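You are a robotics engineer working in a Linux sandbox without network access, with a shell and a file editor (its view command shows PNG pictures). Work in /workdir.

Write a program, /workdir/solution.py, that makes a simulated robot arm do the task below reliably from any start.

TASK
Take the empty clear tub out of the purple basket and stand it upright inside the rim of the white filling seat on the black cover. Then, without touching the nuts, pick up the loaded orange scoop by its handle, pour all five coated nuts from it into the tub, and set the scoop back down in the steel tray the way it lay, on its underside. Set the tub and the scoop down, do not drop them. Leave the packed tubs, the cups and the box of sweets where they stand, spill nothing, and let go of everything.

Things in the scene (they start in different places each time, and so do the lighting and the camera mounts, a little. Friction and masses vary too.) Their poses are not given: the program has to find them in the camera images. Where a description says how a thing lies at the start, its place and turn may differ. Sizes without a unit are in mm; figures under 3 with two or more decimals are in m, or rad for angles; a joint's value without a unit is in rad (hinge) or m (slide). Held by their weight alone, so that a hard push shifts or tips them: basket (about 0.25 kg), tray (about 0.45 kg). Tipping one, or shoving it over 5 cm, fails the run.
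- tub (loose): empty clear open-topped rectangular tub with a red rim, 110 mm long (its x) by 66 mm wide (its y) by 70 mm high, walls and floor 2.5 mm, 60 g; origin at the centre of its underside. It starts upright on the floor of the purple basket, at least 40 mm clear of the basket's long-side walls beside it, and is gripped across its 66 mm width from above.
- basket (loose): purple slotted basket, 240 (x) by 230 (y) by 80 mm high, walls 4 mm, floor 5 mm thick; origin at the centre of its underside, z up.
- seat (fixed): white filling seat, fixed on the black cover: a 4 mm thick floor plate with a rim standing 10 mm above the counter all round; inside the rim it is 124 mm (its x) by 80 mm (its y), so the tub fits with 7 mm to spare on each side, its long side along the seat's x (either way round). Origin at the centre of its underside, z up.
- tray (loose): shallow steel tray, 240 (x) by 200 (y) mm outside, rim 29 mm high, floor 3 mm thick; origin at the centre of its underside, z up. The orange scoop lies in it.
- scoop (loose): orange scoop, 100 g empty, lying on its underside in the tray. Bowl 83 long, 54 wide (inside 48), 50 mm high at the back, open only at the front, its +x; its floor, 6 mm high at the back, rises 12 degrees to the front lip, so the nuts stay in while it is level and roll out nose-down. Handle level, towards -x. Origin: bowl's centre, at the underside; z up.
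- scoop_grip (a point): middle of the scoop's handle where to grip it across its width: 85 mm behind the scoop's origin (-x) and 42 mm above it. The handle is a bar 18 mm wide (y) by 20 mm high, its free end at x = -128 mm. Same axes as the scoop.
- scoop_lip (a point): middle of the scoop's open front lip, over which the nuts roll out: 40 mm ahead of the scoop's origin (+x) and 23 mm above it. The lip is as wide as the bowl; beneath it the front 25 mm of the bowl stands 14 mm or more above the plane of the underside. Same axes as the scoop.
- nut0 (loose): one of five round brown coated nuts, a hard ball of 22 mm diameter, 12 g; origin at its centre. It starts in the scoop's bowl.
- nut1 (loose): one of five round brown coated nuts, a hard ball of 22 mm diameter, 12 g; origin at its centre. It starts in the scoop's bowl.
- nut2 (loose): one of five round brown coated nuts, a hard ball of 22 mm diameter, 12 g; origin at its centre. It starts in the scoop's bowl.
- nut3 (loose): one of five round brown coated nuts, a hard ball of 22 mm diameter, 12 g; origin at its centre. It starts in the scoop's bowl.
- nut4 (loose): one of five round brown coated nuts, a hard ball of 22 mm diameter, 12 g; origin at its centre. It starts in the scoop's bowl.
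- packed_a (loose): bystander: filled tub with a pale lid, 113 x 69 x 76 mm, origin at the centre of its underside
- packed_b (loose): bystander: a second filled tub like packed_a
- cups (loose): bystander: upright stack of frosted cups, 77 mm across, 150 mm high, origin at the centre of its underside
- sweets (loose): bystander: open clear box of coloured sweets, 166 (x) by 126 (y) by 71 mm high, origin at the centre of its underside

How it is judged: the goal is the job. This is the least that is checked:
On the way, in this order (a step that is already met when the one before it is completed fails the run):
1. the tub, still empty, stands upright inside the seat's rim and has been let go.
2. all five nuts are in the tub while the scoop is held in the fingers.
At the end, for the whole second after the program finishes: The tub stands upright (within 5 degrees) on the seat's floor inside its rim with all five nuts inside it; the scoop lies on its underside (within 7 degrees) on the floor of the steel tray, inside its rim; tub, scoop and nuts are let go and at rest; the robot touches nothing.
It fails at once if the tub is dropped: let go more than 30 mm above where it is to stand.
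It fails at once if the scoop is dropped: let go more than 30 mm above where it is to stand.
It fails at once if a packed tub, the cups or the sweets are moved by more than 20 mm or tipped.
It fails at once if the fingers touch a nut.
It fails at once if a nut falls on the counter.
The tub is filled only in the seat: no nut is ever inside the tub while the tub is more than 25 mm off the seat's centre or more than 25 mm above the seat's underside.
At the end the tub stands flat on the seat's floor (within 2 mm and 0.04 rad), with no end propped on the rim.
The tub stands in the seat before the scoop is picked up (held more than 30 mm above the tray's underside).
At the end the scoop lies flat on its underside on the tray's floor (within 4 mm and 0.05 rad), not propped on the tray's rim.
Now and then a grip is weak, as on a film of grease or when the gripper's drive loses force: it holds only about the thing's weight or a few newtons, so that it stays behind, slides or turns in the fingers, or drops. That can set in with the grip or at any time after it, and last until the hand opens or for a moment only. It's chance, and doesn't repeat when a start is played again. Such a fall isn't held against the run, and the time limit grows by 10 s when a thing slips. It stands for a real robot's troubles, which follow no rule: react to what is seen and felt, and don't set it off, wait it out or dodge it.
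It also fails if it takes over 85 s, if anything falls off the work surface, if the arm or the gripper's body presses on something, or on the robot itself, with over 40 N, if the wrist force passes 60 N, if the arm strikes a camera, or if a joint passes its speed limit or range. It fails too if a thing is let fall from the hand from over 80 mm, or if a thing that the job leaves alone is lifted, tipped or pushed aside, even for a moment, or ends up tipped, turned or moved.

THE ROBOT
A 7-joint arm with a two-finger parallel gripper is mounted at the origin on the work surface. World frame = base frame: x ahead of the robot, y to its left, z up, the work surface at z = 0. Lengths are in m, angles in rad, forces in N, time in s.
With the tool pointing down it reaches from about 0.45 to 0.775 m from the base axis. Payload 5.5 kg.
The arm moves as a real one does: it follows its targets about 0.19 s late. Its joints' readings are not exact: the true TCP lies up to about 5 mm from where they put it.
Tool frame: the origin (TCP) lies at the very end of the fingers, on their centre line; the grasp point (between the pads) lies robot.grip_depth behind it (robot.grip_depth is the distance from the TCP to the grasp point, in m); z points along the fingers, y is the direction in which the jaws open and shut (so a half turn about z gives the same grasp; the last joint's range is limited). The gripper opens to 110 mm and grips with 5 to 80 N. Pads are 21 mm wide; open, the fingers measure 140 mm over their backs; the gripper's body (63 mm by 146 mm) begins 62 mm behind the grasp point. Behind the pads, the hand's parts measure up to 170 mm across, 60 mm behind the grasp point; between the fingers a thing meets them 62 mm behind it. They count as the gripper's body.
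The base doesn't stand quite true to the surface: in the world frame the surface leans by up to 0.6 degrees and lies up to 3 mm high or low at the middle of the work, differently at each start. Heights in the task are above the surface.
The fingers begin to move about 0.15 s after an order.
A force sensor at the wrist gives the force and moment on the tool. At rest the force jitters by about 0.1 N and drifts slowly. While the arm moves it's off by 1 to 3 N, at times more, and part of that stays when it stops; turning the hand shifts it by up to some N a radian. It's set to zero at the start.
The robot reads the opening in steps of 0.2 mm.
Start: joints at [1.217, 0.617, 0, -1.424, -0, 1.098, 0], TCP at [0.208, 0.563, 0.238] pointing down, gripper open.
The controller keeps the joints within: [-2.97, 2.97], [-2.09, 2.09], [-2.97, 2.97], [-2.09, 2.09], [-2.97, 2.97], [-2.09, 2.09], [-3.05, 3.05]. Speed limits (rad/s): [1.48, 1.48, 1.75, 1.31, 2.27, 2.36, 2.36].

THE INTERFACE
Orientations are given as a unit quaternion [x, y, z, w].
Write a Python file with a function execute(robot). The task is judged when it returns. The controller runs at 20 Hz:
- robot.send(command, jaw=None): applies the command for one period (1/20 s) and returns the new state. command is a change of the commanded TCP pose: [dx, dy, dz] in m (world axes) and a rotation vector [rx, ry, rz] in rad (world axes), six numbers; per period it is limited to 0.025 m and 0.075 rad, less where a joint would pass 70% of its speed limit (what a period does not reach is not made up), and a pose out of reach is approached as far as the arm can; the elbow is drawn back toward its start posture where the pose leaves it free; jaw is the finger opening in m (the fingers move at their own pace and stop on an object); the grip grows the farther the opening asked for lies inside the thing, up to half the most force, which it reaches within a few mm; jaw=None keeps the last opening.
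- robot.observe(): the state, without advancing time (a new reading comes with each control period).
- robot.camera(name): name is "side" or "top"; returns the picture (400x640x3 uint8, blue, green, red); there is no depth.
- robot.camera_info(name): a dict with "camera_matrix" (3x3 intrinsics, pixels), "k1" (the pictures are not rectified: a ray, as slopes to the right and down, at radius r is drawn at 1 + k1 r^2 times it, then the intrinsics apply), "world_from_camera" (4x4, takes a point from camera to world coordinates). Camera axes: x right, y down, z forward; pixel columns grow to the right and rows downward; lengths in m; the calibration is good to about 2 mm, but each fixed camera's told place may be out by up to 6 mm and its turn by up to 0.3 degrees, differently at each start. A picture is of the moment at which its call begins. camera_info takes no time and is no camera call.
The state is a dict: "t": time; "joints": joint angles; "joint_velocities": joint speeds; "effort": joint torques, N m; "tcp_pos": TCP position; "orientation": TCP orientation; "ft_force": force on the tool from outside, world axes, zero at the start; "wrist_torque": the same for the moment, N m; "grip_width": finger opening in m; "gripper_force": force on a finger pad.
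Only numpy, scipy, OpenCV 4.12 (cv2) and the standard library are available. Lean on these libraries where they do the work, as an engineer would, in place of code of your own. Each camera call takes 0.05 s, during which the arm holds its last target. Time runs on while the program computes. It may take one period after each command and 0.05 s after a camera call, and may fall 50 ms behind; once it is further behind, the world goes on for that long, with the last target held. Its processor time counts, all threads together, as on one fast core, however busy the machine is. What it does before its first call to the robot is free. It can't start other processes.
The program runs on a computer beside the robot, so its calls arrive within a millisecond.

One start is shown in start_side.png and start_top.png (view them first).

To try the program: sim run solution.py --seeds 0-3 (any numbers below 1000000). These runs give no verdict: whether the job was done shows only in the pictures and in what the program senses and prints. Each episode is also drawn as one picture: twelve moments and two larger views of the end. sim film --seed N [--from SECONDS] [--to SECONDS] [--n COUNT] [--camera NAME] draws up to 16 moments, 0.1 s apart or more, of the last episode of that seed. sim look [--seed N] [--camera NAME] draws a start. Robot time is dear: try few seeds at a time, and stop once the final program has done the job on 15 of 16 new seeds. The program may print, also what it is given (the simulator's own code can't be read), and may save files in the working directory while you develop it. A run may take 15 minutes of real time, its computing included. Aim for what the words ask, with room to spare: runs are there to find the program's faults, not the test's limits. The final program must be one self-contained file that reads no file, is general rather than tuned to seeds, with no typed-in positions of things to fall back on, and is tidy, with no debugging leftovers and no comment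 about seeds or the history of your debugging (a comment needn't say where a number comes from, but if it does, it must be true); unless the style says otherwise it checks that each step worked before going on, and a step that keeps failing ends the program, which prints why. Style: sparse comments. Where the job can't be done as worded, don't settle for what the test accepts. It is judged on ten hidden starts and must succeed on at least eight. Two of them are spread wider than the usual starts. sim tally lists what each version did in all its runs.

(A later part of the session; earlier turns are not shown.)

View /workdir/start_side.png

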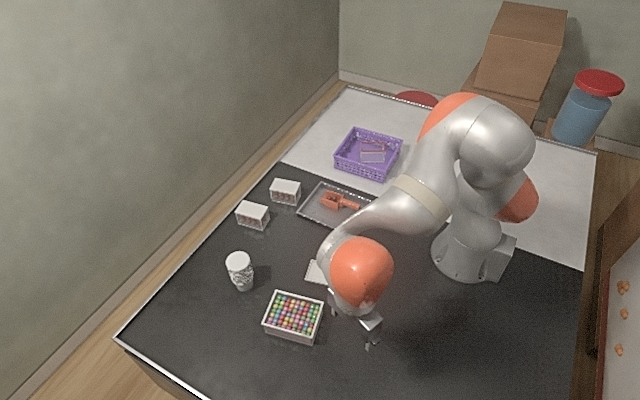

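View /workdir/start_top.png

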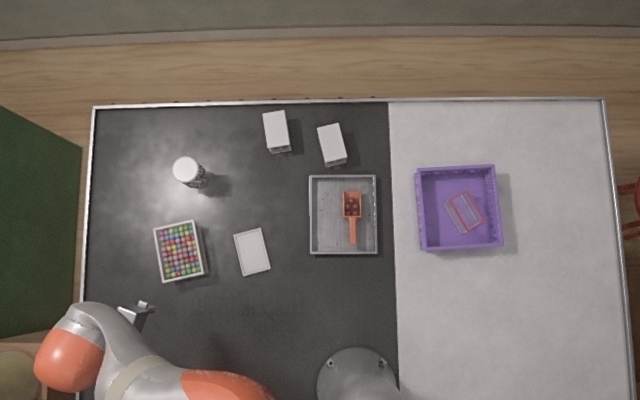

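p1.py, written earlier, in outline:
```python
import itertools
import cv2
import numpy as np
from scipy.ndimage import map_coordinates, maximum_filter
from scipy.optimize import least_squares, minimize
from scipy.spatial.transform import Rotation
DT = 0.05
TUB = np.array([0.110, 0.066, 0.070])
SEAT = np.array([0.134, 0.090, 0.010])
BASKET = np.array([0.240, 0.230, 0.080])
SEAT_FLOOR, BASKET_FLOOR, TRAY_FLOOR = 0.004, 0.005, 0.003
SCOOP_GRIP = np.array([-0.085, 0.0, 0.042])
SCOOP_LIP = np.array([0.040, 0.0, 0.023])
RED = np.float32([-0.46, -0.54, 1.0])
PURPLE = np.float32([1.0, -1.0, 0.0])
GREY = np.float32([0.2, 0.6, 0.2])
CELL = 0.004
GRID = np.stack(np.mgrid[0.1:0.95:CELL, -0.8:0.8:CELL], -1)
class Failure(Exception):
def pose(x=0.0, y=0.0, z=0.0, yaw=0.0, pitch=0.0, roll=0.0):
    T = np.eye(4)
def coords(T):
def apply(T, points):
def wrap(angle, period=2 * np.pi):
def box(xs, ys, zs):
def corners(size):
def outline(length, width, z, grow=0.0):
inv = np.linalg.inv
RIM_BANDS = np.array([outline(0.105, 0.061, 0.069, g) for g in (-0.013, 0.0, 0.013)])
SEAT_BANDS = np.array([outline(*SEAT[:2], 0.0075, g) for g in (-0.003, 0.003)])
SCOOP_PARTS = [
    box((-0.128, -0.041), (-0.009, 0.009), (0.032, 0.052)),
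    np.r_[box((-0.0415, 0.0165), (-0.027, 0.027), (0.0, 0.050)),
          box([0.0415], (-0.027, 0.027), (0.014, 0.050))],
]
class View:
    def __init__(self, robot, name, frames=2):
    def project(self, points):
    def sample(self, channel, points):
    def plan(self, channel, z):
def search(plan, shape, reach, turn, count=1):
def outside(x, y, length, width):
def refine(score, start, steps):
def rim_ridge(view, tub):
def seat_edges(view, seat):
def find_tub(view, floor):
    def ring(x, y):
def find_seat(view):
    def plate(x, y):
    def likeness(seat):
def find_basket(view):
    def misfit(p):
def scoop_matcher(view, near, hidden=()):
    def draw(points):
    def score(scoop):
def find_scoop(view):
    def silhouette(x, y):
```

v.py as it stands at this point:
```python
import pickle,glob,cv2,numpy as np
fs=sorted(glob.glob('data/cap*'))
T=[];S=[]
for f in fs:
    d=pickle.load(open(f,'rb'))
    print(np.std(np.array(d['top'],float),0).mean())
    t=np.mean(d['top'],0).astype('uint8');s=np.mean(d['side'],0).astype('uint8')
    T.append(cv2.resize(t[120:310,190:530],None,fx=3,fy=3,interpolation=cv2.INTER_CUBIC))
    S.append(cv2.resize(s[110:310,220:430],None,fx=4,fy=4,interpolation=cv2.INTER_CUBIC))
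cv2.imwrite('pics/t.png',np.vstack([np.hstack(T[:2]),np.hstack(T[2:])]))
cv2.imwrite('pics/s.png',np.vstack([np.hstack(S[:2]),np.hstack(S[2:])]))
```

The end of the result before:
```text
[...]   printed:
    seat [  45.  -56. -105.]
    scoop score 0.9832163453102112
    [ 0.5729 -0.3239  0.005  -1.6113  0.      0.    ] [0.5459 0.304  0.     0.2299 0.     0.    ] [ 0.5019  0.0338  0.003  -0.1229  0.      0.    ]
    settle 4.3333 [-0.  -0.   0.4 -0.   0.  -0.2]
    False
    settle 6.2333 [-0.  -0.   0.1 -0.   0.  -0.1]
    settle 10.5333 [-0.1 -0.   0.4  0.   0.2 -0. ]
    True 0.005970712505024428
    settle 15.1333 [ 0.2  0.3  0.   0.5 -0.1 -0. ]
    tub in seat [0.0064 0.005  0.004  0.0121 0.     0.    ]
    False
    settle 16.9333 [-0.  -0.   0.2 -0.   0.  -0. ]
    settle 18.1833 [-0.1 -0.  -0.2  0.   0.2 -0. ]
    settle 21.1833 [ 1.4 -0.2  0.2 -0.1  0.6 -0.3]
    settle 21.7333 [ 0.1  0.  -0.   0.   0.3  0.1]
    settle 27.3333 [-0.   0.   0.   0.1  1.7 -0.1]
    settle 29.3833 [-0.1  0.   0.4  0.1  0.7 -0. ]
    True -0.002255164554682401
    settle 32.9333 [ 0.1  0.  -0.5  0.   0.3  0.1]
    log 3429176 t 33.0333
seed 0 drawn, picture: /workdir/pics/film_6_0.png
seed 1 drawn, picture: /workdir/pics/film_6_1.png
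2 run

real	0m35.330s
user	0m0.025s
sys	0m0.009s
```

```bash
cd /workdir; cat > lg.py <<'E'
import pickle,sys,numpy as np
np.set_printoptions(precision=3,suppress=True,linewidth=200,floatmode='fixed',sign=' ')
d=pickle.load(open(f'data/run_{sys.argv[1]}.pkl','rb'));a,b,k=float(sys.argv[2]),float(sys.argv[3]),int(sys.argv[4])
for c,j,s in [l for l in d['log'] if a<=l[2]['t']<=b][::k]:
    print('%.2f'%s['t'],'%.1f %.1f %.1f'%tuple(s['tcp_pos']*1000),'F %.1f %.1f %.1f'%tuple(s['ft_force']),s['wrist_torque'],j,'%.1f %.1f'%(s['grip_width']*1000,s['gripper_force']))
E
cat > ims.py <<'E'
import pickle,sys,numpy as np,cv2
from p1 import View
class R:
    def __init__(s,i,im): s.i=i;s.im=im
    def camera_info(s,n): return s.i
    def camera(s,n): return s.im
d=pickle.load(open(f'data/run_{sys.argv[1]}.pkl','rb'));O=[];last=None
a,b=(float(sys.argv[2]),float(sys.argv[3])) if len(sys.argv)>2 else (1,999)
for n,s,i in d['im']:
    if not a<=s['t']<=b or last and last[0]==n and s['t']-last[1]<.16: continue
    last=n,s['t']
    v=View(R(d['info'][n],i),n,1);c=v.project(s['tcp_pos']+[.03,0,0])
    o=cv2.resize(cv2.getRectSubPix(i,(91,91),tuple(np.rint(c))),(330,330),interpolation=cv2.INTER_CUBIC)
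    cv2.putText(o,'%s %.1f'%last,(3,15),0,.5,(0,255,0));O.append(o)
O+=[O[0]*0]*(-len(O)%6)
cv2.imwrite('pics/t.png',np.vstack([np.hstack(O[i:i+6]) for i in range(0,len(O),6)]))
E
python3 ims.py 3499355; python3 lg.py 3499355 6.7 8.4 2; python3 lg.py 3499355 12.6 14.6 1;  python3 lg.py 3499355 18.1 33 5
```

View /workdir/pics/t.png

View /workdir/pics/film_6_0.png

```text
6.72 540.4 -390.3 38.3 F 1.8 -2.3 0.1 [-0.089 -0.070  0.025] 0.096 96.0 0.0
6.83 540.4 -390.3 38.2 F 1.7 -2.2 -0.0 [-0.089 -0.068  0.019] 0.05 96.0 0.0
6.92 540.4 -390.3 38.1 F 1.5 -2.1 -0.1 [-0.088 -0.064  0.025] 0.05 96.0 0.0
7.03 540.4 -390.3 38.1 F 1.9 -2.0 0.2 [-0.063 -0.092  0.020] 0.05 70.1 0.0
7.12 540.4 -390.3 38.1 F 1.5 -2.2 0.4 [-0.096 -0.039  0.010] 0.05 65.8 40.0
7.33 540.4 -390.3 38.1 F 1.7 -2.2 0.1 [-0.122 -0.067  0.030] 0.05 65.8 40.0
7.42 540.3 -390.2 39.2 F 1.2 -2.0 -2.3 [-0.093 -0.072  0.033] 0.05 65.8 40.0
7.53 540.2 -390.2 46.3 F 1.9 -1.7 -2.9 [-0.087 -0.071  0.029] 0.05 65.8 40.0
7.62 540.4 -390.3 60.3 F 1.2 -2.2 -2.8 [-0.084 -0.080  0.025] 0.05 65.8 40.0
7.72 540.5 -390.4 78.0 F 0.9 -1.5 -2.1 [-0.088 -0.071  0.016] 0.05 65.8 40.0
7.83 540.6 -390.4 97.0 F 2.1 -1.5 -1.6 [-0.095 -0.069  0.024] 0.05 65.8 40.0
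7.92 540.7 -390.5 116.3 F 1.3 -0.6 1.1 [-0.094 -0.073  0.021] 0.05 65.8 40.0
8.03 540.7 -390.5 132.6 F 1.7 -2.2 0.2 [-0.089 -0.069  0.023] 0.05 65.8 40.0
8.12 540.9 -390.1 141.4 F 1.0 -2.8 0.8 [-0.119 -0.050  0.019] 0.05 65.8 40.0
8.22 542.3 -386.9 145.0 F 0.2 -4.1 0.3 [-0.235  0.006  0.021] 0.05 65.8 40.0
8.32 548.1 -375.3 146.3 F 0.3 -7.6 0.3 [-0.336  0.029  0.039] 0.05 65.8 40.0
12.62 430.2 338.6 49.0 F 1.7 -2.0 -0.8 [-0.065 -0.060  0.029] 0.05 65.8 40.0
12.68 430.2 338.6 48.5 F 1.7 -2.2 -0.9 [-0.071 -0.068  0.024] 0.05 65.8 40.0
12.72 430.2 338.6 48.0 F 1.8 -2.1 -0.7 [-0.059 -0.067  0.027] 0.05 65.8 40.0
12.78 430.2 338.6 47.5 F 1.8 -1.9 -1.0 [-0.068 -0.069  0.030] 0.05 65.8 40.0
12.82 430.2 338.6 47.0 F 1.9 -2.0 -0.8 [-0.070 -0.076  0.029] 0.05 65.8 40.0
12.88 430.2 338.6 46.5 F 1.7 -2.0 -0.7 [-0.066 -0.073  0.024] 0.05 65.8 40.0
12.93 430.2 338.6 46.0 F 1.9 -2.4 -0.8 [-0.068 -0.070  0.037] 0.05 65.8 40.0
12.97 430.2 338.6 45.5 F 2.1 -2.4 -0.5 [-0.082 -0.073  0.031] 0.05 65.8 40.0
13.03 430.2 338.6 45.0 F 2.0 -2.6 -0.7 [-0.080 -0.067  0.021] 0.05 65.8 40.0
13.07 430.2 338.6 44.6 F 2.2 -2.1 -0.7 [-0.079 -0.065  0.020] 0.05 65.8 40.0
13.12 430.2 338.6 44.1 F 1.8 -2.2 -0.4 [-0.071 -0.068  0.033] 0.05 65.8 40.0
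13.18 430.2 338.6 43.6 F 1.8 -2.1 -0.5 [-0.076 -0.070  0.026] 0.05 65.8 40.0
13.22 430.2 338.6 43.1 F 1.7 -2.4 -0.6 [-0.074 -0.061  0.025] 0.05 65.8 40.0
13.28 430.2 338.6 42.6 F 1.6 -2.2 -1.2 [-0.081 -0.060  0.022] 0.05 65.8 40.0
13.32 430.2 338.6 42.1 F 1.8 -2.6 -0.8 [-0.075 -0.056  0.017] 0.05 65.8 40.0
13.38 430.2 338.6 41.6 F 1.6 -2.1 -0.8 [-0.077 -0.063  0.029] 0.05 65.8 40.0
13.43 430.2 338.6 41.1 F 1.6 -1.9 -0.3 [-0.069 -0.056  0.027] 0.05 65.8 40.0
13.47 430.3 338.6 40.7 F -2.4 -7.0 22.6 [-0.437  0.936  0.126] 0.05 65.8 40.0
13.53 430.4 338.7 40.6 F -4.0 -7.8 36.5 [-0.319  1.187  0.074] 0.05 65.8 40.0
13.57 430.6 338.8 40.6 F -3.5 -7.2 34.1 [-0.212  1.149  0.059] 0.05 65.8 40.0
13.62 430.6 338.8 40.7 F -2.6 -6.1 28.0 [-0.099  0.973  0.059] 0.05 65.8 40.0
13.68 430.6 338.8 40.7 F -2.0 -5.4 24.2 [-0.040  0.895  0.051] 0.05 65.8 40.0
13.72 430.6 338.8 40.7 F -1.5 -4.8 21.4 [ 0.019  0.788  0.039] 0.05 65.8 40.0
13.78 430.6 338.8 40.7 F -1.0 -4.4 19.7 [ 0.082  0.710  0.037] 0.05 65.8 40.0
13.82 430.6 338.8 40.7 F -0.7 -4.1 18.6 [ 0.116  0.678  0.036] 0.05 65.8 40.0
13.88 430.6 338.8 40.7 F -0.6 -3.9 17.9 [ 0.139  0.640  0.029] 0.086 65.8 40.0
13.93 430.6 338.8 40.7 F -0.4 -3.8 17.5 [ 0.154  0.627  0.033] 0.086 65.8 40.0
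13.97 430.6 338.8 40.7 F -0.5 -3.7 17.3 [ 0.160  0.616  0.027] 0.086 65.8 40.0
14.03 430.5 338.7 40.5 F 1.1 -2.5 -0.3 [-0.088 -0.043  0.019] 0.086 74.9 0.0
14.07 430.4 338.6 40.4 F 1.6 -2.0 -0.0 [-0.071 -0.059  0.020] 0.086 82.2 0.0
14.12 430.3 338.6 40.3 F 1.6 -2.0 -0.1 [-0.071 -0.054  0.032] 0.086 84.7 0.0
14.18 430.4 338.6 40.3 F 1.6 -2.0 -0.1 [-0.064 -0.064  0.029] 0.086 85.6 0.0
14.22 430.3 338.6 40.3 F 1.6 -2.0 -0.1 [-0.059 -0.055  0.025] 0.086 85.8 0.0
14.28 430.3 338.6 40.3 F 1.6 -2.1 -0.0 [-0.068 -0.058  0.017] 0.086 86.0 0.0
14.32 430.4 338.6 40.3 F 1.7 -2.0 -0.1 [-0.065 -0.064  0.029] 0.086 86.0 0.0
14.38 430.4 338.6 40.3 F 1.6 -2.1 -0.1 [-0.066 -0.068  0.019] 0.086 86.0 0.0
14.43 430.3 338.6 40.5 F 1.6 -2.1 -0.9 [-0.075 -0.066  0.033] 0.086 86.0 0.0
14.47 430.3 338.5 41.4 F 1.7 -2.1 -1.4 [-0.074 -0.066  0.024] 0.086 86.0 0.0
14.53 430.2 338.5 43.9 F 1.9 -1.9 -1.6 [-0.082 -0.063  0.031] 0.086 86.0 0.0
14.57 430.2 338.5 48.3 F 1.6 -2.6 -1.7 [-0.077 -0.062  0.026] 0.086 86.0 0.0
18.12 415.9 87.8 32.5 F 1.9 -1.9 -0.1 [-0.084 -0.157  0.026] 0.06 59.9 0.0
18.38 415.9 87.8 32.1 F 1.9 -2.0 0.1 [-0.079 -0.143  0.031] 0 50.8 0.0
18.73 415.9 87.8 32.1 F 1.5 -2.2 1.3 [-0.087 -0.101  0.021] 0 17.7 40.0
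18.98 415.8 87.8 36.5 F 1.5 -2.2 -2.2 [-0.074 -0.058  0.020] 0 17.7 40.0
19.23 415.9 87.8 43.1 F 1.5 -1.6 -1.2 [-0.060 -0.062  0.016] 0 17.7 40.0
19.57 415.8 87.8 44.0 F 1.8 -1.8 -1.9 [-0.054 -0.058  0.037] 0 17.7 40.0
19.82 416.1 87.7 57.6 F 1.2 -2.5 -3.5 [-0.064 -0.035  0.019] 0 17.7 40.0
20.07 417.2 87.7 97.4 F 2.2 -1.7 -1.2 [-0.054  0.069  0.018] 0 17.7 40.0
20.32 417.1 88.5 115.1 F 1.9 -2.6 -1.3 [-0.099  0.114  0.018] 0 17.7 40.0
20.57 415.3 105.9 116.9 F 2.3 -4.0 -1.3 [-0.170  0.103  0.011] 0 17.7 40.0
20.82 405.0 161.0 117.1 F 1.3 -3.2 -1.7 [-0.101  0.060  0.019] 0 17.7 40.0
21.07 378.7 235.2 117.1 F 3.9 -2.9 -1.5 [-0.026  0.068  0.025] 0 17.7 40.0
21.32 338.0 305.8 117.1 F 1.9 -1.7 -1.2 [ 0.035  0.129  0.034] 0 17.7 40.0
21.57 300.6 352.1 117.1 F -0.1 0.6 -1.7 [ 0.066  0.195  0.039] 0 17.7 40.0
21.82 287.2 366.0 117.1 F 2.1 -1.6 -1.4 [-0.001  0.148  0.033] 0 17.7 40.0
22.07 285.5 367.6 115.2 F 1.4 -2.4 -0.7 [-0.025  0.100  0.022] 0 17.7 40.0
22.32 285.5 367.6 109.8 F 2.4 -1.8 -1.8 [-0.057 -0.031  0.021] 0 17.7 40.0
22.57 285.5 367.7 108.2 F 1.7 -2.0 -1.4 [-0.061 -0.057  0.030] 0 17.7 40.0
22.93 285.5 367.7 108.1 F 1.6 -1.9 -1.6 [-0.060 -0.048  0.026] 0 17.7 40.0
23.18 285.7 367.7 110.7 F 0.8 -1.8 -2.3 [-0.065 -0.093  0.020] 0 17.7 40.0
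23.43 286.3 367.5 115.5 F 1.7 -1.8 -1.6 [-0.091 -0.179  0.026] 0 17.7 40.0
23.68 287.2 367.3 120.5 F 0.2 -2.2 -2.0 [-0.111 -0.258  0.033] 0 17.7 40.0
23.93 288.4 367.1 125.5 F 2.0 -2.5 -2.3 [-0.111 -0.347  0.039] 0 17.7 40.0
24.18 289.9 366.8 130.4 F 1.7 -2.2 -2.0 [-0.137 -0.437  0.039] 0 17.7 40.0
24.43 291.6 366.5 135.3 F 1.5 -2.5 -1.6 [-0.145 -0.513  0.042] 0 17.7 40.0
24.68 293.7 366.1 140.0 F 1.0 -1.7 -2.0 [-0.159 -0.582  0.032] 0 17.7 40.0
24.93 296.0 365.6 144.6 F 1.2 -1.9 -2.6 [-0.177 -0.643  0.039] 0 17.7 40.0
25.18 298.6 365.1 149.2 F 1.2 -2.4 -2.0 [-0.188 -0.753  0.040] 0 17.7 40.0
25.43 301.5 364.5 153.5 F 1.3 -2.0 -2.6 [-0.196 -0.825  0.049] 0 17.7 40.0
25.68 304.6 363.9 157.8 F 0.9 -1.9 -1.9 [-0.221 -0.891  0.051] 0 17.7 40.0
25.93 306.8 363.5 160.4 F 1.3 -2.1 -2.1 [-0.228 -0.945  0.050] 0 17.7 40.0
26.18 307.0 363.4 160.7 F 1.2 -2.0 -2.0 [-0.226 -0.935  0.052] 0 17.7 40.0
26.43 307.0 363.4 160.8 F 1.2 -2.2 -2.1 [-0.229 -0.937  0.054] 0 17.7 40.0
26.68 307.0 363.4 160.8 F 1.2 -2.1 -2.0 [-0.227 -0.932  0.043] 0 17.7 40.0
27.02 306.9 363.4 160.5 F 1.7 -2.4 -2.0 [-0.239 -0.948  0.042] 0 17.7 40.0
27.27 302.0 364.4 153.5 F 3.2 -2.7 -2.6 [-0.212 -0.866  0.040] 0 17.7 40.0
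27.52 291.2 366.0 131.5 F 2.3 -1.5 -0.9 [-0.125 -0.467  0.035] 0 17.7 40.0
27.77 286.1 367.0 112.8 F 0.5 -1.6 -1.3 [-0.073 -0.135  0.028] 0 17.7 40.0
28.02 285.5 367.7 108.5 F 1.6 -2.0 -1.0 [-0.073 -0.078  0.029] 0 17.7 40.0
28.38 285.5 367.7 108.1 F 1.7 -2.1 -0.9 [-0.064 -0.082  0.026] 0 17.7 40.0
28.62 294.4 358.6 108.4 F -0.1 -0.1 -1.9 [ 0.088  0.042  0.032] 0 17.7 40.0
28.88 338.0 305.2 110.4 F -0.7 -2.9 -1.5 [-0.021 -0.105  0.023] 0 17.7 40.0
29.12 380.4 229.8 112.8 F 4.7 -1.9 -0.8 [-0.049 -0.137  0.022] 0 17.7 40.0
29.38 407.0 148.6 115.3 F 1.3 -3.8 -0.3 [-0.135 -0.144  0.025] 0 17.7 40.0
29.62 415.3 96.5 116.7 F 1.1 -2.9 -1.6 [-0.201 -0.109  0.030] 0 17.7 40.0
29.88 416.2 88.6 95.9 F 2.2 -1.7 -1.1 [-0.074 -0.087  0.017] 0 17.7 40.0
30.12 416.1 87.9 55.7 F 1.1 -2.0 -1.8 [-0.073 -0.091  0.022] 0 17.7 40.0
30.38 415.8 87.7 43.3 F 2.0 -1.8 -1.7 [-0.074 -0.104  0.037] 0 17.7 40.0
30.73 415.9 87.8 42.0 F 1.8 -1.9 -0.9 [-0.074 -0.098  0.028] 0 17.7 40.0
30.98 415.9 87.8 40.4 F 1.6 -2.0 -0.7 [-0.075 -0.100  0.030] 0 17.7 40.0
31.23 415.9 87.8 38.0 F 2.2 -1.9 -0.9 [-0.076 -0.103  0.037] 0 17.7 40.0
31.48 415.9 87.8 35.6 F 1.7 -1.9 -0.8 [-0.074 -0.099  0.026] 0 17.7 40.0
31.73 415.9 87.8 33.2 F 0.9 -1.9 3.0 [-0.040 -0.286  0.019] 0 17.7 40.0
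31.98 416.1 87.8 32.7 F 0.8 -2.2 4.9 [-0.041 -0.393  0.022] 0 17.7 40.0
32.23 416.1 87.8 32.8 F 1.5 -2.1 3.9 [-0.045 -0.434  0.011] 0.05 17.7 40.0
32.48 416.0 87.8 32.8 F 1.8 -1.9 0.1 [-0.080 -0.137  0.030] 0.05 49.7 0.0
32.73 415.9 87.8 33.6 F 2.2 -1.8 -0.7 [-0.071 -0.148  0.028] 0.05 49.9 0.0
32.98 416.3 87.9 68.1 F 2.1 -2.1 -1.5 [-0.073 -0.147  0.028] 0.05 49.9 0.0
```

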